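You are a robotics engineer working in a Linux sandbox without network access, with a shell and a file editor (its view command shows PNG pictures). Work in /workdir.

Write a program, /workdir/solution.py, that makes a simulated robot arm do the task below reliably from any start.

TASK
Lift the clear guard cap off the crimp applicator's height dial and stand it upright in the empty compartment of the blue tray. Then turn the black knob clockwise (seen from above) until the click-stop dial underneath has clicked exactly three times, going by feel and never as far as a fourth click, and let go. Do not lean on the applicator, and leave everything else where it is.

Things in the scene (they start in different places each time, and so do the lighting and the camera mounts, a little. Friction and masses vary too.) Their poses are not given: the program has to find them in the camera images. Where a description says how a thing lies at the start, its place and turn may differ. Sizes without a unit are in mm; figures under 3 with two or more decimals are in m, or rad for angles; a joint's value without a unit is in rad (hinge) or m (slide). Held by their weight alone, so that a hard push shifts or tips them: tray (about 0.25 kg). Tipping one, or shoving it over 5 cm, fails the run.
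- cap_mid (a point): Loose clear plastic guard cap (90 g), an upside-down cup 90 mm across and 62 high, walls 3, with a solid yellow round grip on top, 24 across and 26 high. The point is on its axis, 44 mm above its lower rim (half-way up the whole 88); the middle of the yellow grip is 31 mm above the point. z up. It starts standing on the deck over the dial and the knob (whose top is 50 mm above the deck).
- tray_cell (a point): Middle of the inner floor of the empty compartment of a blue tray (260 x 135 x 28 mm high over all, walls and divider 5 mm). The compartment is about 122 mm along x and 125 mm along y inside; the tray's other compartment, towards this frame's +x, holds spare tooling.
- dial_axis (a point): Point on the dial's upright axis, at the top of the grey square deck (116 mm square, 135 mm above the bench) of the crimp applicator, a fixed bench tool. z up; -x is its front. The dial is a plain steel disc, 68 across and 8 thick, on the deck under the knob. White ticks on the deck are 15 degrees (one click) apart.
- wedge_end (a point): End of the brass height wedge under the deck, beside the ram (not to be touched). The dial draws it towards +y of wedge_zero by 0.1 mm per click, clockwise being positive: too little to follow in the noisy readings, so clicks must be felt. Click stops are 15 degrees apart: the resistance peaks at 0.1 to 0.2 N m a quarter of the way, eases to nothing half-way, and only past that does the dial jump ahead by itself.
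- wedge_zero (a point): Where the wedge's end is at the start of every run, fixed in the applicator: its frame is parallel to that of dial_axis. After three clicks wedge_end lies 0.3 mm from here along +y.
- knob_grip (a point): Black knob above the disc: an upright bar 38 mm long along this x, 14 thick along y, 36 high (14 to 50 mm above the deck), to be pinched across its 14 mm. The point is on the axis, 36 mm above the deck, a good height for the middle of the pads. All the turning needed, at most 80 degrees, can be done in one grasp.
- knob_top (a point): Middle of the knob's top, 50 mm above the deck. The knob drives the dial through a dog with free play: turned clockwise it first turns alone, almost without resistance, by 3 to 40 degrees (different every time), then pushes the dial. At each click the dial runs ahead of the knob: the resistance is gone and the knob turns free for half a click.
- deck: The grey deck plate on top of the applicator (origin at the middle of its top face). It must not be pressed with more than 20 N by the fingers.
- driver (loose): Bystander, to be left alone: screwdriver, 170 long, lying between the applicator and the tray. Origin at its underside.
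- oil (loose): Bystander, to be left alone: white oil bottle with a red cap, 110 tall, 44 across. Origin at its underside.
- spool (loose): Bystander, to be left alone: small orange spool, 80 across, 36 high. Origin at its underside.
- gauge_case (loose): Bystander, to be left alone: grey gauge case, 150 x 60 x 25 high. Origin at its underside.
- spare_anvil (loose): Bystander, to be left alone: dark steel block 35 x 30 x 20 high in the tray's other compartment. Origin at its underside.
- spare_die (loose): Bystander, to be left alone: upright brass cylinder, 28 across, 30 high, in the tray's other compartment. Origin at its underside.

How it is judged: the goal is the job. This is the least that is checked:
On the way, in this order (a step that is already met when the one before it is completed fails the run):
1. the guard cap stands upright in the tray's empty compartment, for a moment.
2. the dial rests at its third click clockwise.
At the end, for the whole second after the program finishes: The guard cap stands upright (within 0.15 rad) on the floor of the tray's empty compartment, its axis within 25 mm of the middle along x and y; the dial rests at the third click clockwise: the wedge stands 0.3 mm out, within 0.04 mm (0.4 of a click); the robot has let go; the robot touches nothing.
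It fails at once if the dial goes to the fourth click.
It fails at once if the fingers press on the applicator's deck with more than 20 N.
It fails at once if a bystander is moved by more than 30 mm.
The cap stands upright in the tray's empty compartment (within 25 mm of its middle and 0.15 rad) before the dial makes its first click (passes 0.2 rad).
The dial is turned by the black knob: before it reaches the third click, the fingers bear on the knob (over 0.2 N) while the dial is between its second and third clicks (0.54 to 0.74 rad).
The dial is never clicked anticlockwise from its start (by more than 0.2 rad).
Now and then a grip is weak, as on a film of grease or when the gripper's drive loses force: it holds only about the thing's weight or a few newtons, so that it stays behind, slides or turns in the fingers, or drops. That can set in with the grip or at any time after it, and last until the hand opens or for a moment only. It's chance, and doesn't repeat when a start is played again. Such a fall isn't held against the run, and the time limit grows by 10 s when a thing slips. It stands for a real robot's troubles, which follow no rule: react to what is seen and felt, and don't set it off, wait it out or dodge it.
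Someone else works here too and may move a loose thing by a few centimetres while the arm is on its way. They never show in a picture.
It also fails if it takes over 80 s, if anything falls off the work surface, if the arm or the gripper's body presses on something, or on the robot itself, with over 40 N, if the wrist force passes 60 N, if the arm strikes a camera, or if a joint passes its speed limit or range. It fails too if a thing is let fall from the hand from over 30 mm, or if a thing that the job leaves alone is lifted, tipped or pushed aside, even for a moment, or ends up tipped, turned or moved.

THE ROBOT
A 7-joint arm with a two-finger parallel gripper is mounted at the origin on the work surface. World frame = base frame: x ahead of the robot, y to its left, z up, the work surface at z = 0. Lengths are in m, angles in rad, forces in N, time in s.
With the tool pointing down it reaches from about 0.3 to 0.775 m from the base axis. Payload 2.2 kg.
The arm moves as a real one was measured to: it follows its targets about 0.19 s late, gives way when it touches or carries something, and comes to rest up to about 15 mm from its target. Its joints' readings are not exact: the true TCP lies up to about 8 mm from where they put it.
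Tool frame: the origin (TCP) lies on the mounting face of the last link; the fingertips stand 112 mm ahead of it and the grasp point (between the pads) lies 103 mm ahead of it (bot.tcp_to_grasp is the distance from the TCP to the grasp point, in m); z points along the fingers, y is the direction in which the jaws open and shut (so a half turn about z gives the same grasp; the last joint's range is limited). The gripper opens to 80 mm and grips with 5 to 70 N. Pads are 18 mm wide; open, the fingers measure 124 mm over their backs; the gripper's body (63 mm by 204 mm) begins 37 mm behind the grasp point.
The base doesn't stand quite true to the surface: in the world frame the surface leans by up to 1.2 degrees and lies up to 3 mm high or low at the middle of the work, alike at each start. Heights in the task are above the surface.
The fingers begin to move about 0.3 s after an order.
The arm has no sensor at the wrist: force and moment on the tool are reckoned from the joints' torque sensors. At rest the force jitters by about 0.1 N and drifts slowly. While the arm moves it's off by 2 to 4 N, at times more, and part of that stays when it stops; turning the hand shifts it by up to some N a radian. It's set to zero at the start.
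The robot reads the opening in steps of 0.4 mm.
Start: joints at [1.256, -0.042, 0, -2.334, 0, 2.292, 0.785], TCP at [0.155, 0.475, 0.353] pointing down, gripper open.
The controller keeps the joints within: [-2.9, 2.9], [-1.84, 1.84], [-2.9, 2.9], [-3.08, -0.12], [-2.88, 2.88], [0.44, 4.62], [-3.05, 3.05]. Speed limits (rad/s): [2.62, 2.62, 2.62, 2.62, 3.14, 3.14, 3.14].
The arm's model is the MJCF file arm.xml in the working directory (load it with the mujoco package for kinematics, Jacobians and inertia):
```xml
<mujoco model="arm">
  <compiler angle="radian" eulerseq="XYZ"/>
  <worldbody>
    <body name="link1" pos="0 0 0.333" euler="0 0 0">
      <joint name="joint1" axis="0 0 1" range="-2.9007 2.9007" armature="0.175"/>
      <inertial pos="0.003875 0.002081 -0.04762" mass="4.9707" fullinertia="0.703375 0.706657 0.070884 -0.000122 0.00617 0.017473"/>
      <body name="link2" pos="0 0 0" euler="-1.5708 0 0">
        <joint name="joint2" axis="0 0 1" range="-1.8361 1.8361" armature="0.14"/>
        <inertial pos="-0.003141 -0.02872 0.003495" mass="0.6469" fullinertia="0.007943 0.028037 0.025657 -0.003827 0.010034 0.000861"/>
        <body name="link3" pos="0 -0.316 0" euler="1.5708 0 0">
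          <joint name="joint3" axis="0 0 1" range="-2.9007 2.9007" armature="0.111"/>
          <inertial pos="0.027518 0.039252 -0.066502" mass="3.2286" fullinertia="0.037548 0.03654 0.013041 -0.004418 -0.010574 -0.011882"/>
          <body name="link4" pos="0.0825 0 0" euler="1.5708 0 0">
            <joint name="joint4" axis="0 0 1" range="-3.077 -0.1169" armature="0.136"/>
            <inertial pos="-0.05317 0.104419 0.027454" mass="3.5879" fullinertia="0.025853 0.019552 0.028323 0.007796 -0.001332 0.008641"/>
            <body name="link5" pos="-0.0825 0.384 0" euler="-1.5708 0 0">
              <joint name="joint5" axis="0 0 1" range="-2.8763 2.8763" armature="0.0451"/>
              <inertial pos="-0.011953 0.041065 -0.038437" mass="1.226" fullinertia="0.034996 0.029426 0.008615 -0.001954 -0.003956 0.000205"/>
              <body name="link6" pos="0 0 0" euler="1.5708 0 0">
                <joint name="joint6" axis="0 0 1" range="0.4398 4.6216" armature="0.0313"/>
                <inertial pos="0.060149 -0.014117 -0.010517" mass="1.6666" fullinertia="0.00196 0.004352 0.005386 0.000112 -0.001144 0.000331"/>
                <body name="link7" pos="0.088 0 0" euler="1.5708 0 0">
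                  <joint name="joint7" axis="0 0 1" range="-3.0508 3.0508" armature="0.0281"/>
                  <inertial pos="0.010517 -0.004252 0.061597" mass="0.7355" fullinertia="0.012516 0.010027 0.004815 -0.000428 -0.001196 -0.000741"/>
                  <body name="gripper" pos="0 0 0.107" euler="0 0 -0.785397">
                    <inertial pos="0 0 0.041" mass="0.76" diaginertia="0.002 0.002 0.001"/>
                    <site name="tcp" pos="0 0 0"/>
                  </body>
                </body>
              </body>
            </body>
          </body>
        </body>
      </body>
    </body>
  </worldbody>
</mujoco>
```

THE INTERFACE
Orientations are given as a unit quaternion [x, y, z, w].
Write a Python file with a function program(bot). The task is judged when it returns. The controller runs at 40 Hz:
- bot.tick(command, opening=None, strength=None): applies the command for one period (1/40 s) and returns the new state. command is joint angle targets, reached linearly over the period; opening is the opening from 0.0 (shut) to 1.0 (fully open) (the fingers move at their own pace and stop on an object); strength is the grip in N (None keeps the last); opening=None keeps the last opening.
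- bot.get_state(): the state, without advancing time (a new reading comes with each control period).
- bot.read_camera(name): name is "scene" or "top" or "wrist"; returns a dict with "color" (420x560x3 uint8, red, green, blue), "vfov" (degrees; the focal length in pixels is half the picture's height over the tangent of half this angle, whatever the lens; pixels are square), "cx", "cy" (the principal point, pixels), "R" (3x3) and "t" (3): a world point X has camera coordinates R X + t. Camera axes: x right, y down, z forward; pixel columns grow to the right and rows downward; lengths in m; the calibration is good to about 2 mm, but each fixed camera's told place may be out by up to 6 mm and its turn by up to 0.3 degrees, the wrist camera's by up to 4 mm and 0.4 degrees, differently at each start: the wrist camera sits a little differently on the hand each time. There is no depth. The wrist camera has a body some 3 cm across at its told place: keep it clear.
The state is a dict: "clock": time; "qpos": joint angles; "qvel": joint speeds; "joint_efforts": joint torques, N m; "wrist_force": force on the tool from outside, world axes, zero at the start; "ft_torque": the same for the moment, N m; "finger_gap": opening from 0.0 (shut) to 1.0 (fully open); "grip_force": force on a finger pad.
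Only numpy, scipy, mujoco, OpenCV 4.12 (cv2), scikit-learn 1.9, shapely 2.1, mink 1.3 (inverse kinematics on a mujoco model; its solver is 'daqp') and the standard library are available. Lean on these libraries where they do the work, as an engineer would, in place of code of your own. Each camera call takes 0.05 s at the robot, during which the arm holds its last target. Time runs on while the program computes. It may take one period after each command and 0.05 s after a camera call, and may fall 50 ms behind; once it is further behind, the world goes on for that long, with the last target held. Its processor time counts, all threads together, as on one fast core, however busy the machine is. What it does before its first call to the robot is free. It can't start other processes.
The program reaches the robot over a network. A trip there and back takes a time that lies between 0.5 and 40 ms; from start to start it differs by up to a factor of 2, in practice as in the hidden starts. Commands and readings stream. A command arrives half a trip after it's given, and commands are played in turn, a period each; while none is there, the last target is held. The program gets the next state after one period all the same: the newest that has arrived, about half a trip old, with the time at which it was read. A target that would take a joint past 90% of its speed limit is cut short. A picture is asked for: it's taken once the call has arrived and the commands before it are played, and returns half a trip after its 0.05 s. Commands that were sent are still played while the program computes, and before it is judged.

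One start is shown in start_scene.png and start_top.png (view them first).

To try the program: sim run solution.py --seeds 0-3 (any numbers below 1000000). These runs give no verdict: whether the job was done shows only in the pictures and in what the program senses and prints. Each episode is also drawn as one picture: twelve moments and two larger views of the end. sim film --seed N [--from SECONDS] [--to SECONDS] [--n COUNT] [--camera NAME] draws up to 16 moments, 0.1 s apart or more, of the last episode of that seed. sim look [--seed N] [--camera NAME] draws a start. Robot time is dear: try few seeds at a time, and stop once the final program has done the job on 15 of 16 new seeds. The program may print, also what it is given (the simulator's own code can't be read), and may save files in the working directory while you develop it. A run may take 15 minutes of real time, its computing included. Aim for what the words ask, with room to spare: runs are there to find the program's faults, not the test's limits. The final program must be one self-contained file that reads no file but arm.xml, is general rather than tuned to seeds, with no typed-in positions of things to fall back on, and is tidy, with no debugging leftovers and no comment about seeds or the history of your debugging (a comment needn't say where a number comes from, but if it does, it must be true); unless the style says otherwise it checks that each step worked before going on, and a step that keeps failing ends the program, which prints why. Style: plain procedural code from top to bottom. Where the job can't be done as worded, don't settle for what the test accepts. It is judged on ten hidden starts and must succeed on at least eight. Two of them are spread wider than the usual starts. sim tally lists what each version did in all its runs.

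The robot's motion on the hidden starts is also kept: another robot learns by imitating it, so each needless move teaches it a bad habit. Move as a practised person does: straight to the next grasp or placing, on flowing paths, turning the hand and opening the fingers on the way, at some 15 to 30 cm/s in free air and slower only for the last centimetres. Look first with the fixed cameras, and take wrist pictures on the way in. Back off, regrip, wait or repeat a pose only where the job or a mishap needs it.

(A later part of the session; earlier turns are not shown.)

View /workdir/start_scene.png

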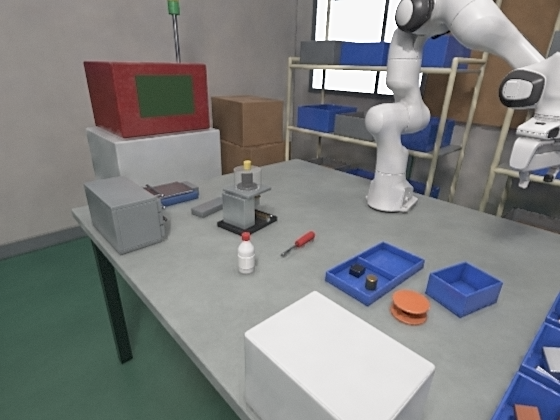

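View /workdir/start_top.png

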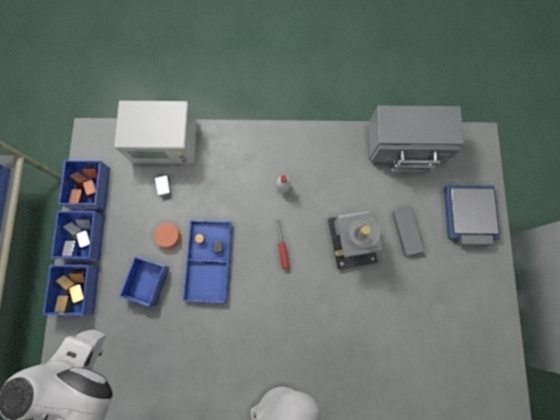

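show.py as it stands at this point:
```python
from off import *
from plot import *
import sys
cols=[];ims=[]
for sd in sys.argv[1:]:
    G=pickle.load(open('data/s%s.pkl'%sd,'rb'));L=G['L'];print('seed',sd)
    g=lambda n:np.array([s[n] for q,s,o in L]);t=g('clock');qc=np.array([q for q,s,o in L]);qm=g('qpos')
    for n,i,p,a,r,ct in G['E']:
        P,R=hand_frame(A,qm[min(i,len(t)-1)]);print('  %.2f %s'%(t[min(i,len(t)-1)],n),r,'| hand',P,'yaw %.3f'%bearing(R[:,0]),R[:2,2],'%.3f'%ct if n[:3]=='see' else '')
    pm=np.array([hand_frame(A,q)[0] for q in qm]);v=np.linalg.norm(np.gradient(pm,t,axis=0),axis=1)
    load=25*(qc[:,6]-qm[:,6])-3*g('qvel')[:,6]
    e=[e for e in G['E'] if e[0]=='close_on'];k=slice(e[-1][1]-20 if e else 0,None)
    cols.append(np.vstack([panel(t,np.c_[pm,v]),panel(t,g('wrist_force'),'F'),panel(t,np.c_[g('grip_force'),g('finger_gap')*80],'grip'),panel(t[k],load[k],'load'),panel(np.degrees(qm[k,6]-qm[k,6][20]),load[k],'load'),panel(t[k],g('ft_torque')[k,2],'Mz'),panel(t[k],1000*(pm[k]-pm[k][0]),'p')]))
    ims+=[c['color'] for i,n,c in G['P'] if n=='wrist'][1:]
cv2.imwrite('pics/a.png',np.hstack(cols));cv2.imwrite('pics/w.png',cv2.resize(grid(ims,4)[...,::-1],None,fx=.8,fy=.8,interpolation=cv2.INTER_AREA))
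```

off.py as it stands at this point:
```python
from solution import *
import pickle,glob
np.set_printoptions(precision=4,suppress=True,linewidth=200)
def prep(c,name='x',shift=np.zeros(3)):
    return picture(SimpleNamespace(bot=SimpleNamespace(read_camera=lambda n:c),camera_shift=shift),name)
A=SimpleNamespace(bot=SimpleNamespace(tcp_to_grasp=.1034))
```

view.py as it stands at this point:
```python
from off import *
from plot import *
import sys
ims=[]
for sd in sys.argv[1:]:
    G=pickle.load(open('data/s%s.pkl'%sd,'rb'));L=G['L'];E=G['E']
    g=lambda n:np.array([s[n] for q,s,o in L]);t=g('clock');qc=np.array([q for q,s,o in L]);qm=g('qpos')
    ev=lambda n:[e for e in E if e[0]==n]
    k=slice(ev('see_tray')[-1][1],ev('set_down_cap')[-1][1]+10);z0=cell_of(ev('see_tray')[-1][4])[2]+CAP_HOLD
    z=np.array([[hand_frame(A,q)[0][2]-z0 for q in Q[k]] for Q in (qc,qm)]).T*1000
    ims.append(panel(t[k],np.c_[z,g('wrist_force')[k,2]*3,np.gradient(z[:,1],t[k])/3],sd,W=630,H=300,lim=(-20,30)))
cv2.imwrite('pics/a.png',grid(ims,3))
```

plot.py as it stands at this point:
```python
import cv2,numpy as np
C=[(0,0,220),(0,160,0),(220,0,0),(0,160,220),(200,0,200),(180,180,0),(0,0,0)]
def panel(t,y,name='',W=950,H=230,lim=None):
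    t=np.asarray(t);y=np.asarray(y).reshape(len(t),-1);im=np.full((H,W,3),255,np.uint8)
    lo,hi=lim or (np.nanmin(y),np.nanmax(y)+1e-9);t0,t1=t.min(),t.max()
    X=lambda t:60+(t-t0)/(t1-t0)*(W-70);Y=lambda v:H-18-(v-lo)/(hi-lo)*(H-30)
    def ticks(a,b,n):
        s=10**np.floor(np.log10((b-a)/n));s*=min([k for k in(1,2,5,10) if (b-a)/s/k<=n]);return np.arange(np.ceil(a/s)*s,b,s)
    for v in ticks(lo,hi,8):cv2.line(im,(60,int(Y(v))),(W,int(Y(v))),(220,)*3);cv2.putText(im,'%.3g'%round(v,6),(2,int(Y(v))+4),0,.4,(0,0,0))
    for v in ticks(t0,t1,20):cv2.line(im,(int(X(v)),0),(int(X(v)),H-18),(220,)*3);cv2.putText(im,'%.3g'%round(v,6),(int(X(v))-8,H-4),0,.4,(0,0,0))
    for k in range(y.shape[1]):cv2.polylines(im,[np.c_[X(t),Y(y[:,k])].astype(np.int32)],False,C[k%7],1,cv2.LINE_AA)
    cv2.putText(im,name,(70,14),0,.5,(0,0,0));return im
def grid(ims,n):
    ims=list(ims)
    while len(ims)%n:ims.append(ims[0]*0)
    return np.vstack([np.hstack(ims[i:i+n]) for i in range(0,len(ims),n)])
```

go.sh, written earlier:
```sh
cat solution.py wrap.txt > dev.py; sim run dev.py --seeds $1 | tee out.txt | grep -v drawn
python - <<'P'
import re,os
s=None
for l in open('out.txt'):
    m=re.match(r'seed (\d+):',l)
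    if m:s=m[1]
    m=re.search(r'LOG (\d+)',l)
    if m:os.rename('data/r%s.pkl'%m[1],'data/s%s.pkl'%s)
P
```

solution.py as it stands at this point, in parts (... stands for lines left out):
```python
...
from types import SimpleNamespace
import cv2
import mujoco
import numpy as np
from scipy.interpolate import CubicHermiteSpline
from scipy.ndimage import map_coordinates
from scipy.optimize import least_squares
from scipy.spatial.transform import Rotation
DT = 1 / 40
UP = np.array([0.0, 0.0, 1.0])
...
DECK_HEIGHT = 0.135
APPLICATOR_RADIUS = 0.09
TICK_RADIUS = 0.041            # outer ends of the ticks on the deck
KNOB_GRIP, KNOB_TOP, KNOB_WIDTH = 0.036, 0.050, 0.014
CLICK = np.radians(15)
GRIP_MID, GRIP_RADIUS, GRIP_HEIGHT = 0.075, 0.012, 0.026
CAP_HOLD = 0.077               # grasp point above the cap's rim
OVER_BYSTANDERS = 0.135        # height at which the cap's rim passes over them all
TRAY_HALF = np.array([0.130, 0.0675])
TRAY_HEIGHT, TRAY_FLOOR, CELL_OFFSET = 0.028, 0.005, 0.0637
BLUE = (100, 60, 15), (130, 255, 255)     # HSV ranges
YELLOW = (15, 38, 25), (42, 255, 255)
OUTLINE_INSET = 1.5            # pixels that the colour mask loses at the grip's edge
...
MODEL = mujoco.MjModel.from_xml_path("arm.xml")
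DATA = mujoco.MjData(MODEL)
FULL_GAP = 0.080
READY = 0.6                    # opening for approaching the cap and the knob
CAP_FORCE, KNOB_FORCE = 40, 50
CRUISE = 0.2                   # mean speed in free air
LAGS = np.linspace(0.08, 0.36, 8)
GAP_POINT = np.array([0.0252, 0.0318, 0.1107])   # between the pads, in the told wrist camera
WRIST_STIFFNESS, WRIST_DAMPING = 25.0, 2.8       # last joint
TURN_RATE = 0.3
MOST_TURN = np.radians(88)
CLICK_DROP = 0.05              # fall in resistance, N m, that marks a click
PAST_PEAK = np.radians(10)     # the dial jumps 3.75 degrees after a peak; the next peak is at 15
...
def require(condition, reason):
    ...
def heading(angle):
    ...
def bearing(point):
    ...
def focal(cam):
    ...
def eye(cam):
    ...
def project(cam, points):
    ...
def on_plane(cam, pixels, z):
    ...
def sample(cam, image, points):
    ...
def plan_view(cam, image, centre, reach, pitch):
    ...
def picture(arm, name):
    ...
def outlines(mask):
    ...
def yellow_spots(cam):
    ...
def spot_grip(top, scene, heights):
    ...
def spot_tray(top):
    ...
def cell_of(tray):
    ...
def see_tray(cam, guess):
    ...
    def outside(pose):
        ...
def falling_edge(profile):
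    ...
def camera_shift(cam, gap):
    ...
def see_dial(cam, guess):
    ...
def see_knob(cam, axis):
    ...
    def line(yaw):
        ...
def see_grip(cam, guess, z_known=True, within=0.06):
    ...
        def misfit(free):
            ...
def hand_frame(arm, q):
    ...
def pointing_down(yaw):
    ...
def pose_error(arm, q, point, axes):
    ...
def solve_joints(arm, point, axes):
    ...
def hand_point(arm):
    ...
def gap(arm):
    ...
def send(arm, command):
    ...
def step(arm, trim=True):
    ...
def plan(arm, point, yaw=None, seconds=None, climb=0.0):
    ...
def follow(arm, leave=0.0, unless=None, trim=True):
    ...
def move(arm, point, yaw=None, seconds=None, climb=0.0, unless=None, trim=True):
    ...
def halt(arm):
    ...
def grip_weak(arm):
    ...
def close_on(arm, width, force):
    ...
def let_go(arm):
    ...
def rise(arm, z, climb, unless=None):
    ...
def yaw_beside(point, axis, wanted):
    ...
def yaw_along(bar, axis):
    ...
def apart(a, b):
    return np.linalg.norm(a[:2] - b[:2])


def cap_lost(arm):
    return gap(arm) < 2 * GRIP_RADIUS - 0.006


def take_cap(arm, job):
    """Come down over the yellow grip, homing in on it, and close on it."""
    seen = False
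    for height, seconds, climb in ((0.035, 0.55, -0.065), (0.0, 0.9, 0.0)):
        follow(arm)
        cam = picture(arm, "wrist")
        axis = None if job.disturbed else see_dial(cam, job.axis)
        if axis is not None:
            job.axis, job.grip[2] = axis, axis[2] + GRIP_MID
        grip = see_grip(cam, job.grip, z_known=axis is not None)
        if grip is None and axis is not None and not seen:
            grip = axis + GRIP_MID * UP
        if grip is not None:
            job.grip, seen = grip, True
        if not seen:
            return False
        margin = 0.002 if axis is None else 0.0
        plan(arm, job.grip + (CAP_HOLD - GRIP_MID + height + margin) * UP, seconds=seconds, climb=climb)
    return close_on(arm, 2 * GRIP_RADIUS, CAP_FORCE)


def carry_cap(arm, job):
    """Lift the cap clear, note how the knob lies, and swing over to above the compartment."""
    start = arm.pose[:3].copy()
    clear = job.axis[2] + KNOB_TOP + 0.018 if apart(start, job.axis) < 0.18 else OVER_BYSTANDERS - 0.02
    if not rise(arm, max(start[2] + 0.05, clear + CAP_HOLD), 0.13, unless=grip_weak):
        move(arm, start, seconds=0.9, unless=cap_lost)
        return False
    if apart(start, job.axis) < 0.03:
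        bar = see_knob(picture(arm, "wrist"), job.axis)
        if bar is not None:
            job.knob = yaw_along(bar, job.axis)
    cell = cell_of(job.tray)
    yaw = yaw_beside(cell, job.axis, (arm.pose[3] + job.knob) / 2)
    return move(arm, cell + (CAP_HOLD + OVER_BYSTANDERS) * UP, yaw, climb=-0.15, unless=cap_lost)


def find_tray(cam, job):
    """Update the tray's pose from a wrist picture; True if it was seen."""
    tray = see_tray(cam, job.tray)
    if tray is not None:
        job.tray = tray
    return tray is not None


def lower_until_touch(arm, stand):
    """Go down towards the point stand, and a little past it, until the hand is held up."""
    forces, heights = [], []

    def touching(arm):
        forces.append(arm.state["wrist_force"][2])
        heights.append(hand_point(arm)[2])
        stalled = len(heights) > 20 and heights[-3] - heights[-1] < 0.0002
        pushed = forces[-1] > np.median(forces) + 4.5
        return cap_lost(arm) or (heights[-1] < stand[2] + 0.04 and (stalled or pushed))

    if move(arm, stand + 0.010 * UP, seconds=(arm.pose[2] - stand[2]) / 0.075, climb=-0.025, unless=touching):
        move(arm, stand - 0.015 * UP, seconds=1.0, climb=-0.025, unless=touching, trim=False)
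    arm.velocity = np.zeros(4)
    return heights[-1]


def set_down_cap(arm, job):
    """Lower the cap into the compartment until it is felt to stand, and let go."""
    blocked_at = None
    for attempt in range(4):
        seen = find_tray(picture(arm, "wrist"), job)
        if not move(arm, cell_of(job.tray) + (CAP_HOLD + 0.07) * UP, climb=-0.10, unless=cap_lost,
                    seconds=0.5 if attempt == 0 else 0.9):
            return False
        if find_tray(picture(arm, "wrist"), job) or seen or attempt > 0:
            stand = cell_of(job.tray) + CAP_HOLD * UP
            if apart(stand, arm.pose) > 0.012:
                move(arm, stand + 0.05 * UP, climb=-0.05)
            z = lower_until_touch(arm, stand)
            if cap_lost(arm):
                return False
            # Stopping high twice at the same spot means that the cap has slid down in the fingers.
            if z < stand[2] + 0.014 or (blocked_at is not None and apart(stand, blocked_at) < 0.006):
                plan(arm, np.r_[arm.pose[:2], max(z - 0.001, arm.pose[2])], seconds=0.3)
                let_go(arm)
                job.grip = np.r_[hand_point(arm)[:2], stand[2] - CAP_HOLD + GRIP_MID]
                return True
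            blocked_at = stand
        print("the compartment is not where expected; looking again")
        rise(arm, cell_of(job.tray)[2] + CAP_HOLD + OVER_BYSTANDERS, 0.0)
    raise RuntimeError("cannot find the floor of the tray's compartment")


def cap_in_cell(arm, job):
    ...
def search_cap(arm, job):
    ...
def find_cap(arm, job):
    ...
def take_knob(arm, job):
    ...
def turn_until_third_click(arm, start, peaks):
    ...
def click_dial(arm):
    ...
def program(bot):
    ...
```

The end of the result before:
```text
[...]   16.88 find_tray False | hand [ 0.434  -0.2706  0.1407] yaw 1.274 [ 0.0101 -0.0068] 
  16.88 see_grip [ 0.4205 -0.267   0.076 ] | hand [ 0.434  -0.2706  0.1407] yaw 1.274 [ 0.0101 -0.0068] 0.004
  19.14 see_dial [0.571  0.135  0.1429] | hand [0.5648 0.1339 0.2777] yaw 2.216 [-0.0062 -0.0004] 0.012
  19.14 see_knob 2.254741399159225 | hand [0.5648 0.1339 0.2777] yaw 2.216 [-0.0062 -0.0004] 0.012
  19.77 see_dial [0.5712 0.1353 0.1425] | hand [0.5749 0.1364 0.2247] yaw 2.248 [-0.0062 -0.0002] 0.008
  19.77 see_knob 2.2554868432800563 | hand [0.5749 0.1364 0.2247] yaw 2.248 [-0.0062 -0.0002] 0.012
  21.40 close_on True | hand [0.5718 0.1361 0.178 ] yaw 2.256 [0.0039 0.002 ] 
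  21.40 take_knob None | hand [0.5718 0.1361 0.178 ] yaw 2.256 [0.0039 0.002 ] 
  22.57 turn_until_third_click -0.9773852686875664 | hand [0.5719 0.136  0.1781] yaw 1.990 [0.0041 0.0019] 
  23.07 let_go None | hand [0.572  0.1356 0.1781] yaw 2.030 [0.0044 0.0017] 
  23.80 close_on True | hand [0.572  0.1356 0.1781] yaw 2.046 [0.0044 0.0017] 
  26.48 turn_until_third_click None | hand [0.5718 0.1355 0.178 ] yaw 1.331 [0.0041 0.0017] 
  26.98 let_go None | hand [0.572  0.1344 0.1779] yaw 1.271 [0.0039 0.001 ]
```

```bash
cd /workdir; python - <<'E'
s=open('solution.py').read()
a=s.index('def lower_until_touch');b=s.index('def set_down_cap')
f=s[a:b];s=s[:a]+s[b:]
f=f.replace("    if move(arm, stand + 0.010 * UP, seconds=(arm.pose[2] - stand[2]) / 0.075, climb=-0.025, unless=touching):\n",
"    drop = arm.pose[2] - stand[2]\n    if drop < 0.02 or move(arm, stand + 0.010 * UP, seconds=drop / 0.075, climb=-0.025, unless=touching):\n")
s=s.replace("def take_cap",f+"def take_cap")
s=s.replace("        move(arm, start, seconds=0.9, unless=cap_lost)\n","        halt(arm)\n        if not cap_lost(arm):\n            lower_until_touch(arm, start)\n")
open('solution.py','w').write(s)
E
(echo AT=54; cat f1.txt | sed 's/<20: o/<24: o/; /^_sp/,$d') > fa.txt; bash go.sh 2 fa.txt; python show.py 2 | cut -c1-130 | sed -n '9,18p;30,50p'
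cat > fb.txt <<'E'
_S={}
def _fault(o,f):
    n=len(_LOG['L']);ev=lambda k:[e[1] for e in _LOG['E'] if e[0]==k]
    if ev('take_cap') and 82<n-ev('take_cap')[0]<90: o=.4     # drop in flight
    if ev('take_knob') and not _S.get('over'):
        k=n-ev('take_knob')[0]
        if k>125:
            if o>0:_S['over']=1
            else:f=5
    return o,f
E
bash go.sh 1,3,9 fb.txt; grep drawn out.txt
```

```text
seed 2: ran (29.83 s)
  peaks (forces smoothed over 0.04 s; joint_speed as a share of its limit): {'wrist_N': 6.15, 'joint_speed': 0.41}
  printed:
    the cap is not in place; going for it again
    the grip on the knob gave way; taking hold again
    clicks felt at [19.  35.1 50.1] degrees
    done: the cap is in the tray and the dial has clicked three times
    LOG 3197717387
1 run
  5.07 close_on True | hand [0.5732 0.1358 0.2188] yaw 0.246 [ 0.0004 -0.0027] 
  5.07 take_cap True | hand [0.5732 0.1358 0.2188] yaw 0.246 [ 0.0004 -0.0027] 
  6.14 carry_cap False | hand [0.5744 0.1363 0.2421] yaw 0.246 [0.0115 0.0004] 
  7.19 let_go None | hand [0.5717 0.1374 0.2369] yaw 0.247 [-0.0042 -0.0009] 
  8.10 see_grip [0.5748 0.1289 0.2181] | hand [0.5751 0.1367 0.2894] yaw 0.243 [0.0011 0.0025] 0.004
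  8.10 find_cap None | hand [0.5751 0.1367 0.2894] yaw 0.243 [0.0011 0.0025] 
  8.48 see_grip [0.5746 0.1284 0.218 ] | hand [0.5746 0.132  0.293 ] yaw 0.246 [0.0005 0.0025] 0.004
  9.11 see_grip [0.5736 0.1282 0.2151] | hand [0.5728 0.1276 0.2628] yaw 0.247 [-0.0144 -0.0012] 0.004
  10.53 close_on True | hand [0.5739 0.1283 0.2185] yaw 0.248 [-0.0007  0.0014] 
  10.53 take_cap True | hand [0.5739 0.1283 0.2185] yaw 0.248 [-0.0007  0.0014] 
  19.29 see_dial [0.571  0.1351 0.1429] | hand [0.5636 0.1322 0.2776] yaw 2.233 [-0.0045  0.0039] 0.012
  19.29 see_knob 2.2543287413612 | hand [0.5636 0.1322 0.2776] yaw 2.233 [-0.0045  0.0039] 0.008
  19.93 see_dial [0.5712 0.1354 0.1425] | hand [0.5744 0.1358 0.2248] yaw 2.252 [-0.0063  0.0038] 0.008
  19.93 see_knob 2.2553288524418327 | hand [0.5744 0.1358 0.2248] yaw 2.252 [-0.0063  0.0038] 0.008
  21.55 close_on True | hand [0.5719 0.136  0.178 ] yaw 2.262 [0.0044 0.0003] 
  21.55 take_knob None | hand [0.5719 0.136  0.178 ] yaw 2.262 [0.0044 0.0003] 
  22.98 turn_until_third_click -0.8959978034306806 | hand [0.5719 0.1359 0.1781] yaw 1.911 [0.0045 0.    ] 
  23.48 let_go None | hand [0.5719 0.1359 0.1781] yaw 1.956 [ 0.0049 -0.0011] 
  24.20 close_on True | hand [0.5719 0.1359 0.1781] yaw 1.980 [ 0.0049 -0.0011] 
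  26.75 turn_until_third_click None | hand [0.5719 0.1359 0.178 ] yaw 1.304 [ 0.0048 -0.0011] 
  27.25 let_go None | hand [0.572  0.1352 0.178 ] yaw 1.244 [ 0.0047 -0.0015] 
seed 1: ran (36.79 s)
  peaks (forces smoothed over 0.04 s; joint_speed as a share of its limit): {'wrist_N': 27.96, 'joint_speed': 0.3}
  printed:
    the cap is not in place; going for it again
    the cap is not in place; going for it again
    the cap is not in place; going for it again
    stopped: the cap keeps slipping or missing the compartment
    LOG 3249560186
seed 3: ran (31.4 s)
  peaks (forces smoothed over 0.04 s; joint_speed as a share of its limit): {'wrist_N': 20.06, 'joint_speed': 0.29}
  printed:
    the cap is not in place; going for it again
    the cap is not in place; going for it again
    the cap is not in place; going for it again
    stopped: the cap keeps slipping or missing the compartment
    LOG 3234188652
seed 9: ran (32.88 s)
  peaks (forces smoothed over 0.04 s; joint_speed as a share of its limit): {'wrist_N': 3.18, 'joint_speed': 0.29}
  printed:
    the cap is not in place; going for it again
    the grip on the knob gave way; taking hold again
    clicks felt at [34.7 49.3 65.4] degrees
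    done: the cap is in the tray and the dial has clicked three times
    LOG 3241530459
3 run
seed 1 drawn, picture: /workdir/pics/film_57_1.png
seed 3 drawn, picture: /workdir/pics/film_57_3.png
seed 9 drawn, picture: /workdir/pics/film_57_9.png
```

View /workdir/pics/film_57_1.png

```bash
cd /workdir; python show.py 1 3 | cut -c1-130 | grep -v -E "spot_tray|camera_sh|let_go|find_"
```

View /workdir/pics/w.png

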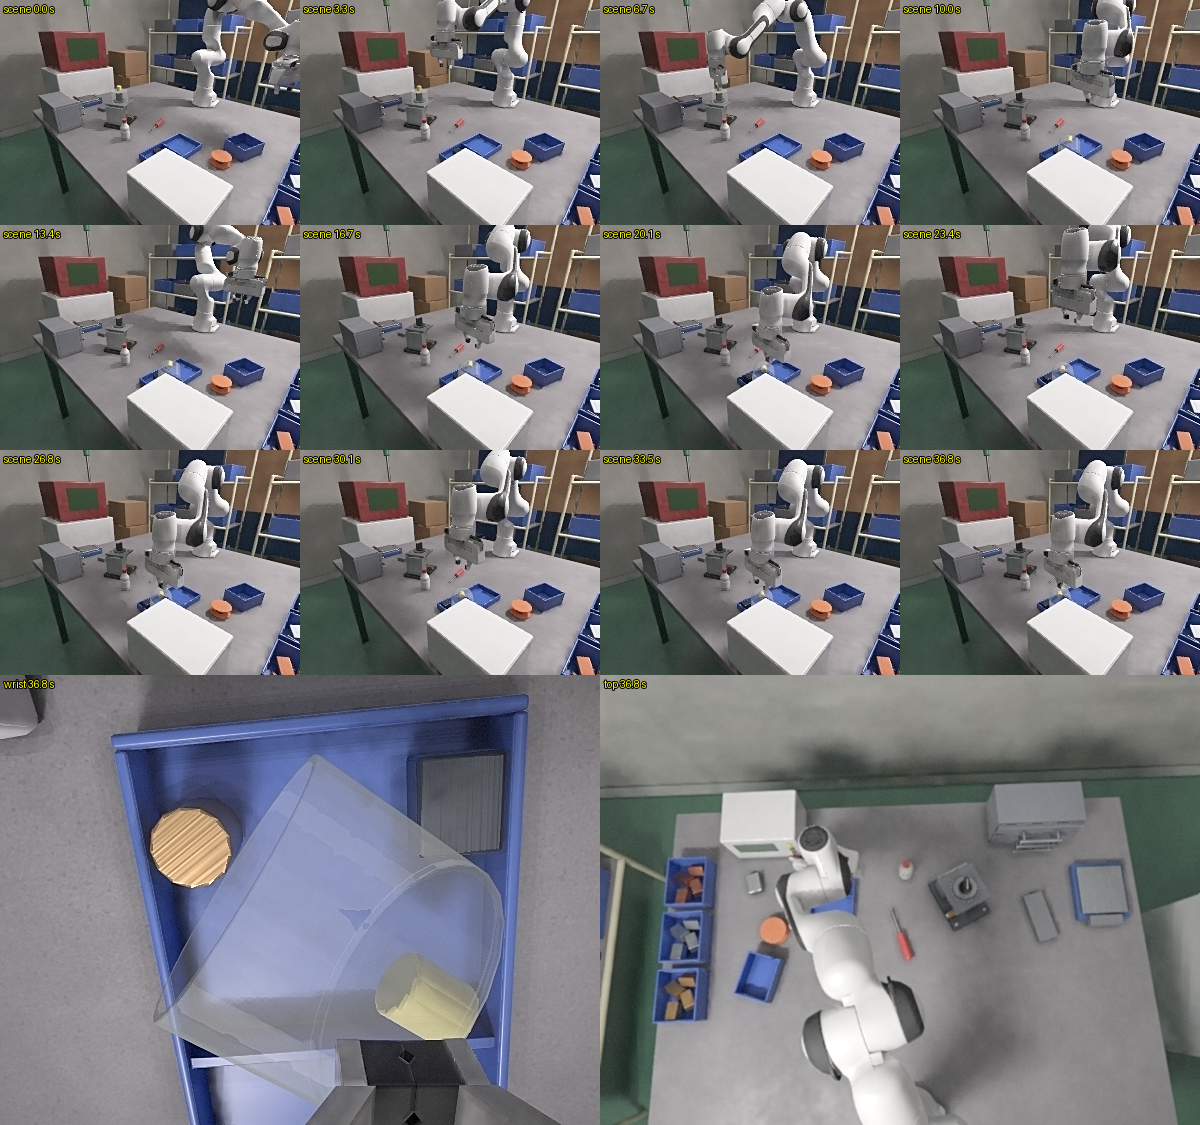

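```text
seed 1
  0.16 spot_grip [ 0.6124 -0.176   0.201 ] | hand [0.1551 0.4757 0.2508] yaw 1.256 [0.0005 0.0017] 
  4.28 see_dial [ 0.6108 -0.1864  0.1385] | hand [ 0.606  -0.1776  0.2922] yaw -0.266 [-0.0012 -0.0033] 0.012
  4.28 see_grip [ 0.6094 -0.1866  0.2135] | hand [ 0.606  -0.1776  0.2922] yaw -0.266 [-0.0012 -0.0033] 0.004
  4.89 see_dial [ 0.6111 -0.1861  0.138 ] | hand [ 0.6132 -0.1866  0.2586] yaw -0.284 [-0.0071 -0.0023] 0.011
  4.89 see_grip [ 0.6103 -0.1866  0.213 ] | hand [ 0.6132 -0.1866  0.2586] yaw -0.284 [-0.0071 -0.0023] 0.004
  6.32 close_on True | hand [ 0.6101 -0.1866  0.2152] yaw -0.283 [-0.0011 -0.0039] 
  6.32 take_cap True | hand [ 0.6101 -0.1866  0.2152] yaw -0.283 [-0.0011 -0.0039] 
  7.28 see_knob -0.004950297032844331 | hand [ 0.6135 -0.1873  0.2672] yaw -0.280 [ 0.0154 -0.0063] 0.012
  9.13 carry_cap False | hand [0.5674 0.1866 0.2897] yaw -0.144 [-0.0032  0.009 ] 
  11.07 see_grip None | hand [0.5725 0.2384 0.2873] yaw -0.157 [0.0166 0.0168] 0.000
  11.07 see_grip None | hand [0.5725 0.2384 0.2873] yaw -0.157 [0.0166 0.0168] 0.000
  11.07 spot_grip None | hand [0.5725 0.2384 0.2873] yaw -0.157 [0.0166 0.0168] 
  13.78 see_grip None | hand [0.1764 0.277  0.2883] yaw -0.159 [-0.0093 -0.0008] 0.004
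  13.78 see_grip None | hand [0.1764 0.277  0.2883] yaw -0.159 [-0.0093 -0.0008] 0.000
  13.78 spot_grip [0.6379 0.2172 0.0765] | hand [0.1764 0.277  0.2883] yaw -0.159 [-0.0093 -0.0008] 
  16.95 see_grip [0.6503 0.2096 0.0932] | hand [0.639  0.214  0.1513] yaw -0.176 [-0.0161 -0.0089] 0.004
  17.57 see_grip [0.649  0.2091 0.0881] | hand [0.6461 0.2126 0.1395] yaw -0.169 [-0.0009 -0.0037] 0.008
  19.47 close_on False | hand [0.6514 0.2134 0.1083] yaw -0.168 [-0.0012  0.0045] 
  19.47 take_cap False | hand [0.6514 0.2134 0.1083] yaw -0.168 [-0.0012  0.0045] 
  23.51 see_grip None | hand [0.6491 0.2095 0.2876] yaw -0.171 [0.0002 0.0034] 0.000
  23.51 see_grip None | hand [0.6491 0.2095 0.2876] yaw -0.171 [0.0002 0.0034] 0.000
  23.51 spot_grip [0.6674 0.2032 0.0645] | hand [0.6491 0.2095 0.2876] yaw -0.171 [0.0002 0.0034] 
  24.62 see_grip [0.6698 0.1891 0.0664] | hand [0.6599 0.2044 0.141 ] yaw -0.162 [-0.0249 -0.0098] 0.004
  25.24 see_grip [0.6736 0.1894 0.0684] | hand [0.6695 0.1902 0.1156] yaw -0.156 [-0.0026 -0.0036] 0.004
  27.14 close_on False | hand [0.6824 0.201  0.111 ] yaw -0.139 [0.0274 0.0127] 
  27.14 take_cap False | hand [0.6824 0.201  0.111 ] yaw -0.139 [0.0274 0.0127] 
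  31.46 see_grip [ 0.7935  0.4201 -0.0701] | hand [0.674  0.1895 0.2876] yaw -0.154 [0.0009 0.0002] 0.008
  31.46 see_grip [ 0.7955  0.4312 -0.09  ] | hand [0.674  0.1895 0.2876] yaw -0.154 [0.0009 0.0002] 0.004
  31.46 spot_grip [0.6708 0.2032 0.0645] | hand [0.674  0.1895 0.2876] yaw -0.154 [0.0009 0.0002] 
  32.55 see_grip [0.6746 0.1897 0.0673] | hand [0.6666 0.2017 0.1414] yaw -0.158 [-0.0256 -0.0088] 0.008
  33.17 see_grip [0.6775 0.1902 0.0682] | hand [0.6737 0.1932 0.1161] yaw -0.171 [-0.0013 -0.0077] 0.004
  35.07 close_on False | hand [0.6868 0.1975 0.1117] yaw -0.149 [0.0299 0.009 ] 
  35.07 take_cap False | hand [0.6868 0.1975 0.1117] yaw -0.149 [0.0299 0.009 ] 
seed 3
  0.16 spot_grip [ 0.551  -0.1269  0.207 ] | hand [0.1551 0.4757 0.2508] yaw 1.256 [0.0005 0.0017] 
  3.89 see_dial [ 0.5495 -0.1299  0.1399] | hand [ 0.5431 -0.1282  0.2999] yaw -0.212 [-0.007   0.0008] 0.012
  3.89 see_grip [ 0.5487 -0.1309  0.2149] | hand [ 0.5431 -0.1282  0.2999] yaw -0.212 [-0.007   0.0008] 0.004
  4.52 see_dial [ 0.5499 -0.1299  0.1389] | hand [ 0.5531 -0.1312  0.2591] yaw -0.225 [-0.0053 -0.0005] 0.007
  4.52 see_grip [ 0.5501 -0.1309  0.2139] | hand [ 0.5531 -0.1312  0.2591] yaw -0.225 [-0.0053 -0.0005] 0.004
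  5.94 close_on True | hand [ 0.5499 -0.1312  0.2156] yaw -0.226 [-0.0007 -0.0022] 
  5.94 take_cap True | hand [ 0.5499 -0.1312  0.2156] yaw -0.226 [-0.0007 -0.0022] 
  6.91 see_knob 3.0084402333782627 | hand [ 0.5533 -0.1319  0.268 ] yaw -0.226 [ 0.0139 -0.0048] 0.012
  8.76 carry_cap False | hand [0.5023 0.2355 0.2794] yaw -0.199 [-0.0035 -0.0009] 
  10.72 see_grip [0.4803 0.3446 0.1216] | hand [0.5132 0.2829 0.2833] yaw -0.202 [0.0144 0.009 ] 0.008
  10.72 see_grip [0.4803 0.3446 0.1216] | hand [0.5132 0.2829 0.2833] yaw -0.202 [0.0144 0.009 ] 0.004
  12.12 see_grip [0.4705 0.3616 0.0958] | hand [0.4789 0.3448 0.1956] yaw -0.179 [-0.0076 -0.0045] 0.006
  12.74 see_grip [0.4656 0.3636 0.0786] | hand [0.4721 0.3573 0.1448] yaw -0.177 [-0.001   0.0005] 0.004
  14.64 close_on False | hand [0.4711 0.3732 0.1028] yaw -0.178 [0.0269 0.0225] 
  14.64 take_cap False | hand [0.4711 0.3732 0.1028] yaw -0.178 [0.0269 0.0225] 
  18.68 see_grip [0.4634 0.3669 0.1131] | hand [0.4656 0.3634 0.2878] yaw -0.175 [0.0009 0.0005] 0.014
  18.68 see_grip [0.4633 0.3668 0.1128] | hand [0.4656 0.3634 0.2878] yaw -0.175 [0.0009 0.0005] 0.004
  19.63 see_grip [0.4599 0.3676 0.0872] | hand [0.4606 0.3638 0.1892] yaw -0.169 [-0.0188 -0.0152] 0.008
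  20.25 see_grip [0.4607 0.3688 0.0785] | hand [0.4594 0.3663 0.1384] yaw -0.170 [-0.0039 -0.0035] 0.004
  22.15 close_on False | hand [0.4686 0.3787 0.1048] yaw -0.181 [0.0278 0.0227] 
  22.15 take_cap False | hand [0.4686 0.3787 0.1048] yaw -0.181 [0.0278 0.0227] 
  26.19 see_grip [0.4576 0.368  0.1065] | hand [0.4606 0.3686 0.2877] yaw -0.178 [0.0008 0.0006] 0.016
  26.19 see_grip [0.4577 0.368  0.1068] | hand [0.4606 0.3686 0.2877] yaw -0.178 [0.0008 0.0006] 0.004
  27.17 see_grip [0.4566 0.3691 0.087 ] | hand [0.4546 0.3657 0.1833] yaw -0.176 [-0.0189 -0.0153] 0.008
  27.78 see_grip [0.4592 0.3707 0.082 ] | hand [0.4556 0.3682 0.1375] yaw -0.173 [-0.0033 -0.0028] 0.008
  29.68 close_on False | hand [0.4685 0.3799 0.105 ] yaw -0.171 [0.0252 0.0211] 
  29.68 take_cap False | hand [0.4685 0.3799 0.105 ] yaw -0.171 [0.0252 0.0211]
```

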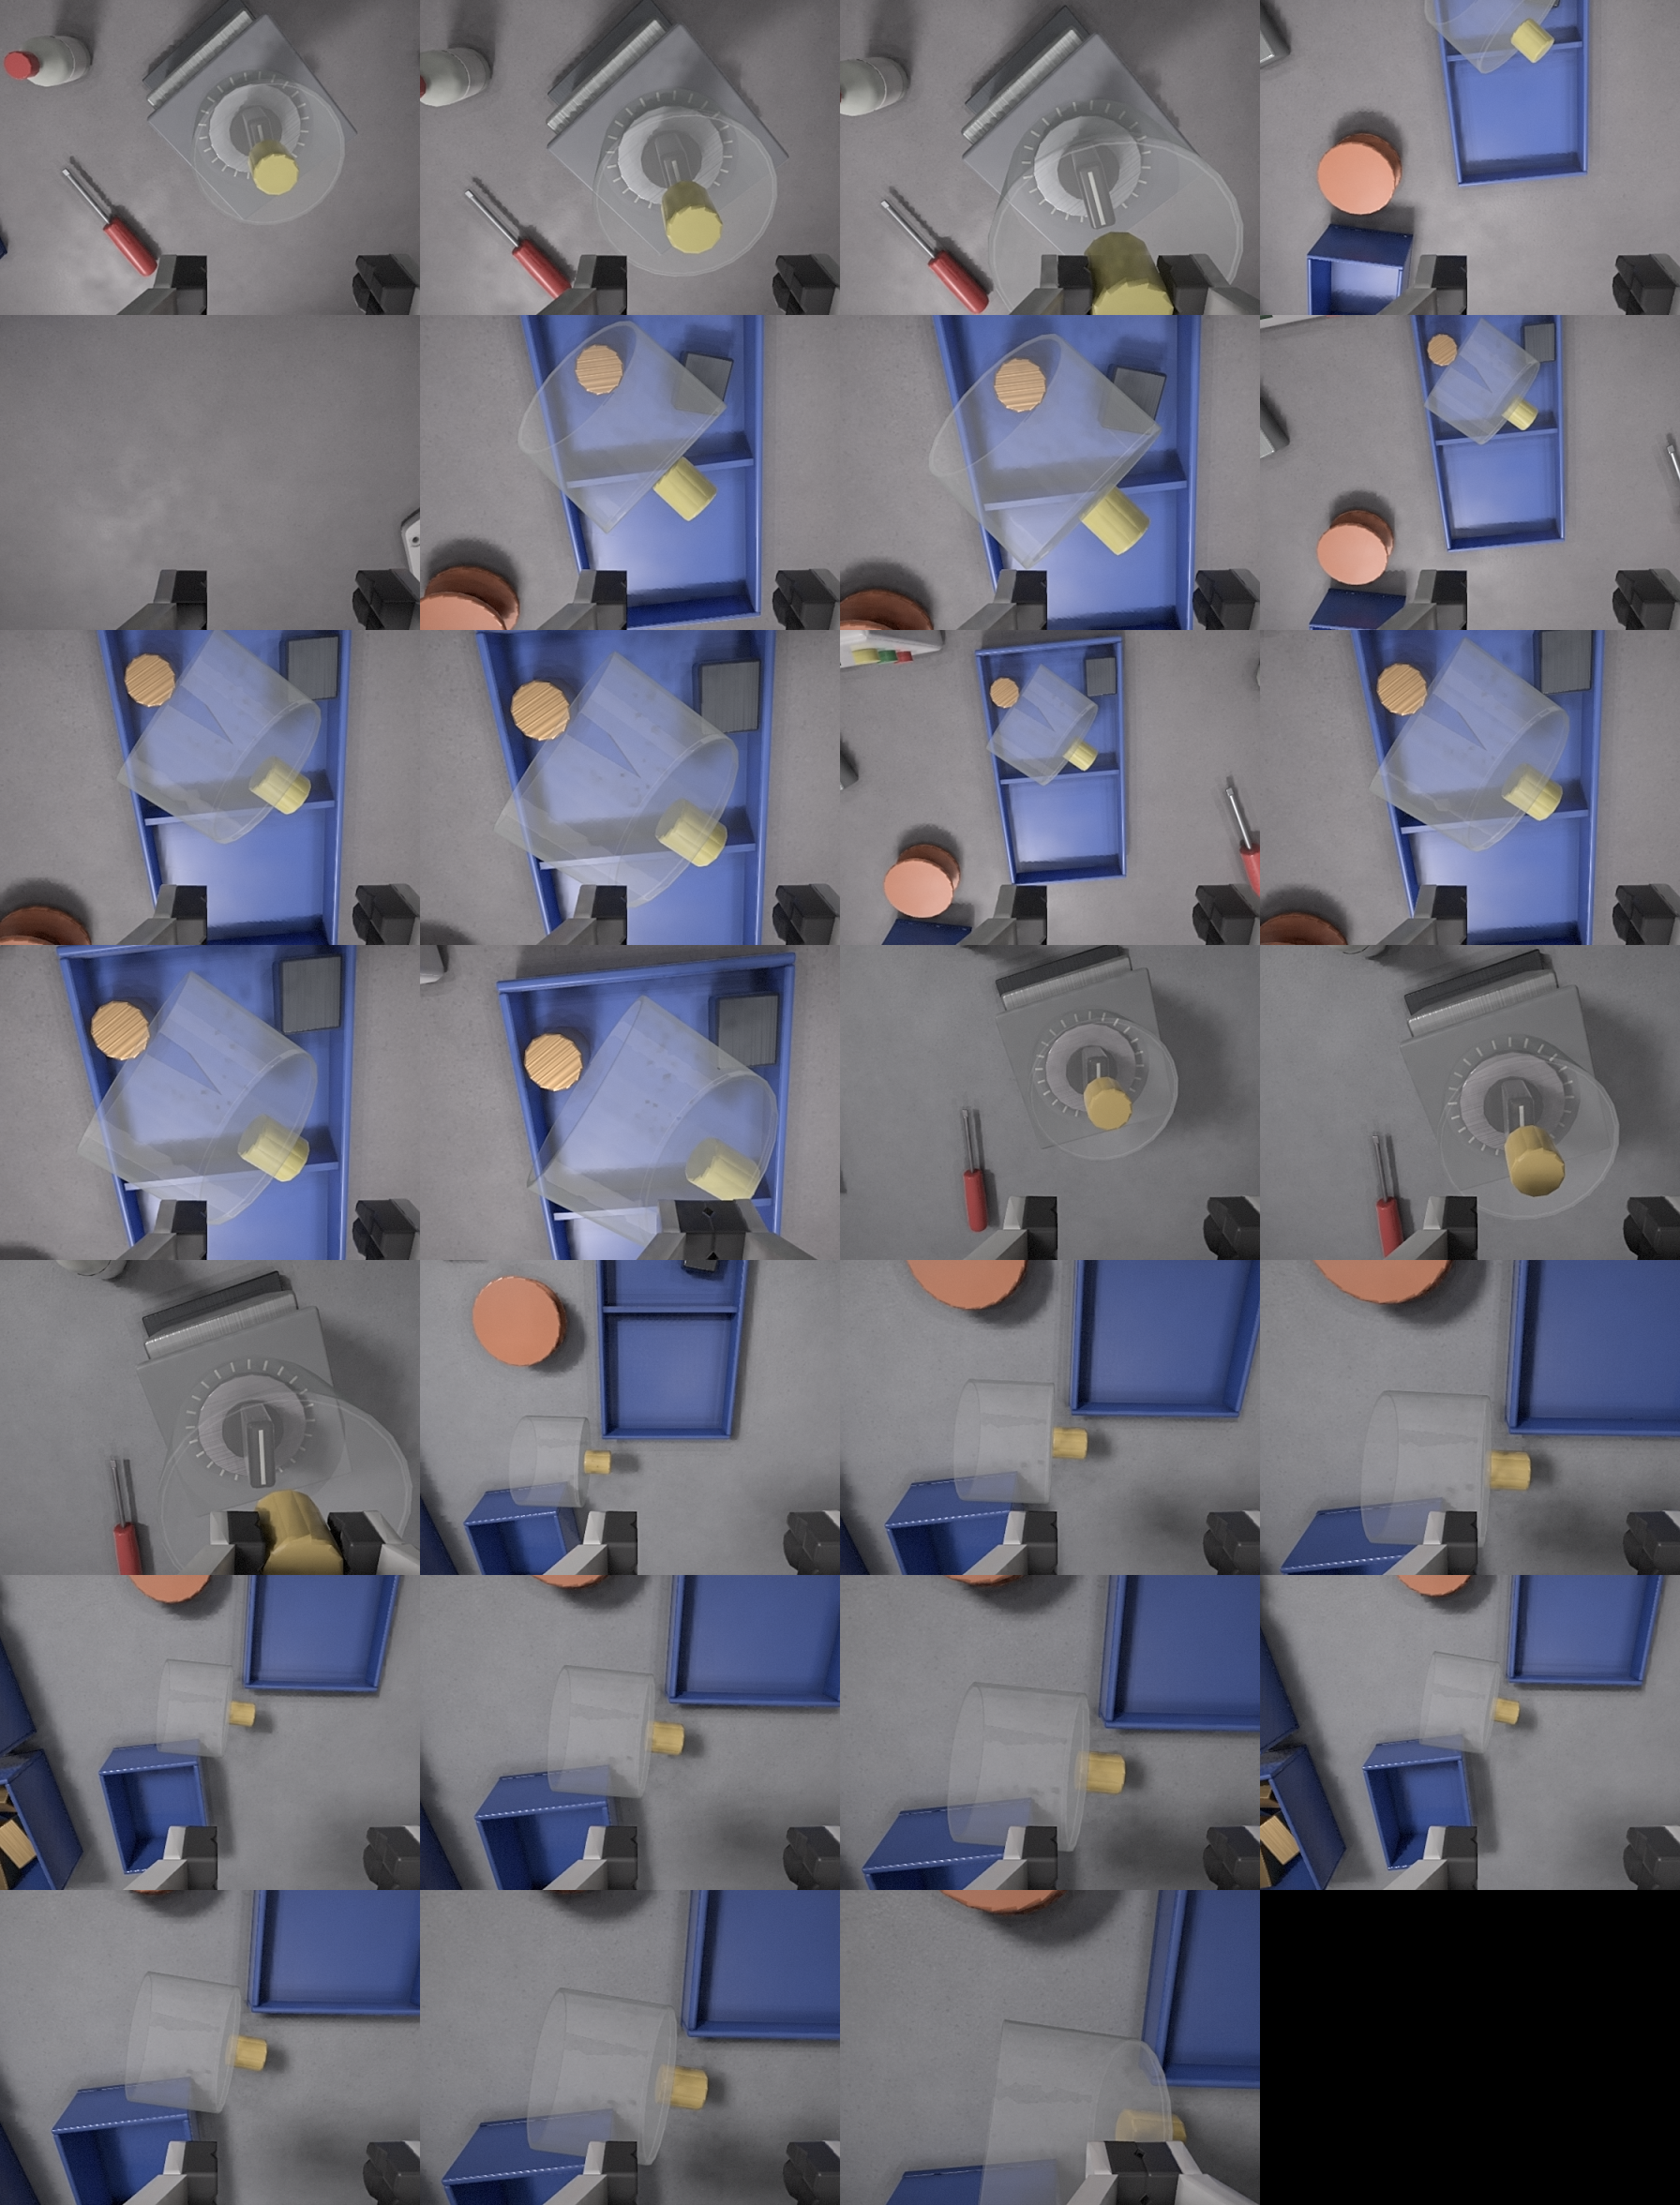

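```bash
cd /workdir; cat > view.py <<'E'
from off import *
import solution
ls=solution.least_squares
def spy(*a,**k):
    r=ls(*a,**k);R.append(round(abs(r.fun).mean(),2));return r
solution.least_squares=spy
for sd in (1,3,9,2,4,5,6,7,8,10):
    G=pickle.load(open('data/s%s.pkl'%sd,'rb'));sh=[e[4] for e in G['E'] if e[0]=='camera_shift'][0];o=[]
    for n,i,p,a,r,ct in G['E']:
        if n=='see_grip' and r is not None:
            R=[];c=prep(G['P'][p][2],'wrist',sh);g=see_grip(c,r,False,.02);o.append((float(min(R or [9])),None if g is None else round(g[2]*1000)))
    print(sd,o)
E
python view.py
cat > grain.py <<'E'
from off import *
from plot import *
import sys
def grain(c,ax):
    v=plan_view(c,cv2.cvtColor(c['color'],cv2.COLOR_RGB2GRAY),ax+.008*UP,.036,.0003).astype(np.float32)
    y,x=np.mgrid[-120:121,-120:121]*.0003;m=(abs(np.hypot(x,y)-.027)<.004)&(cv2.erode(v,np.ones((15,15)))>.55*np.median(v[abs(np.hypot(x,y)-.027)<.004]))
    h=np.clip(v-cv2.GaussianBlur(v,(0,0),2),-8,8)*m
    s=[((cv2.warpAffine(h,cv2.getRotationMatrix2D((120,120),a,1),h.shape).reshape(241,-1)[:,:240].reshape(241,4,60).sum(2))**2).sum() for a in np.arange(0,180,.5)]
    return np.argmax(s)*.5
ims=[]
for sd in sys.argv[1:]:
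    G=pickle.load(open('data/s%s.pkl'%sd,'rb'));sh=[e[4] for e in G['E'] if e[0]=='camera_shift'][0]
    e=[e for e in G['E'] if e[0]=='see_dial'][-1];ax=e[4]
    cs=[dict(c,t=c['t']+sh) for c in (G['P'][e[2]][2],G['P'][-2][2])]
    print(sd,'disc turned clockwise by %.1f'%((grain(cs[0],ax)-grain(cs[1],ax))%180),end=' | ')
    a,b=G['P'][0][2]['color'],G['P'][-1][2]['color'];ims.append(np.hstack([x[130:330,120:440] for x in(a,b)]))
cv2.imwrite('pics/w.png',grid(ims,3)[...,::-1])
E
python grain.py 2 9
```

```text
1 [(0.14, 212), (0.24, 211), (1.94, 93), (1.97, 88), (1.7, 66), (2.19, 68), (0.6, -74), (0.6, -74), (1.92, 67), (2.34, 66)]
3 [(0.22, 217), (0.22, 212), (0.86, 122), (0.86, 122), (1.12, 96), (1.3, 79), (0.77, 112), (0.77, 113), (0.98, 87), (1.39, 78), (0.81, 106), (0.81, 106), (1.19, 86), (1.53, 82)]
9 [(0.15, 212), (0.24, 211), (0.22, 212), (0.22, 212), (0.27, 210), (0.35, 86)]
2 [(0.16, 219), (0.2, 215), (0.19, 218), (0.2, 218), (0.17, 215), (0.16, 75)]
4 [(0.15, 218), (0.18, 216), (0.2, 72)]
5 [(0.2, 216), (0.25, 212), (0.31, 88)]
6 [(0.19, 222), (0.28, 219), (0.2, 73)]
7 [(0.2, 218), (0.14, 212), (0.19, 81)]
8 [(0.17, 223), (0.21, 218), (0.25, 79)]
10 [(0.26, 219), (0.2, 215), (0.24, 75)]
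2 disc turned clockwise by 45.5 | 9 disc turned clockwise by 45.0 |
```

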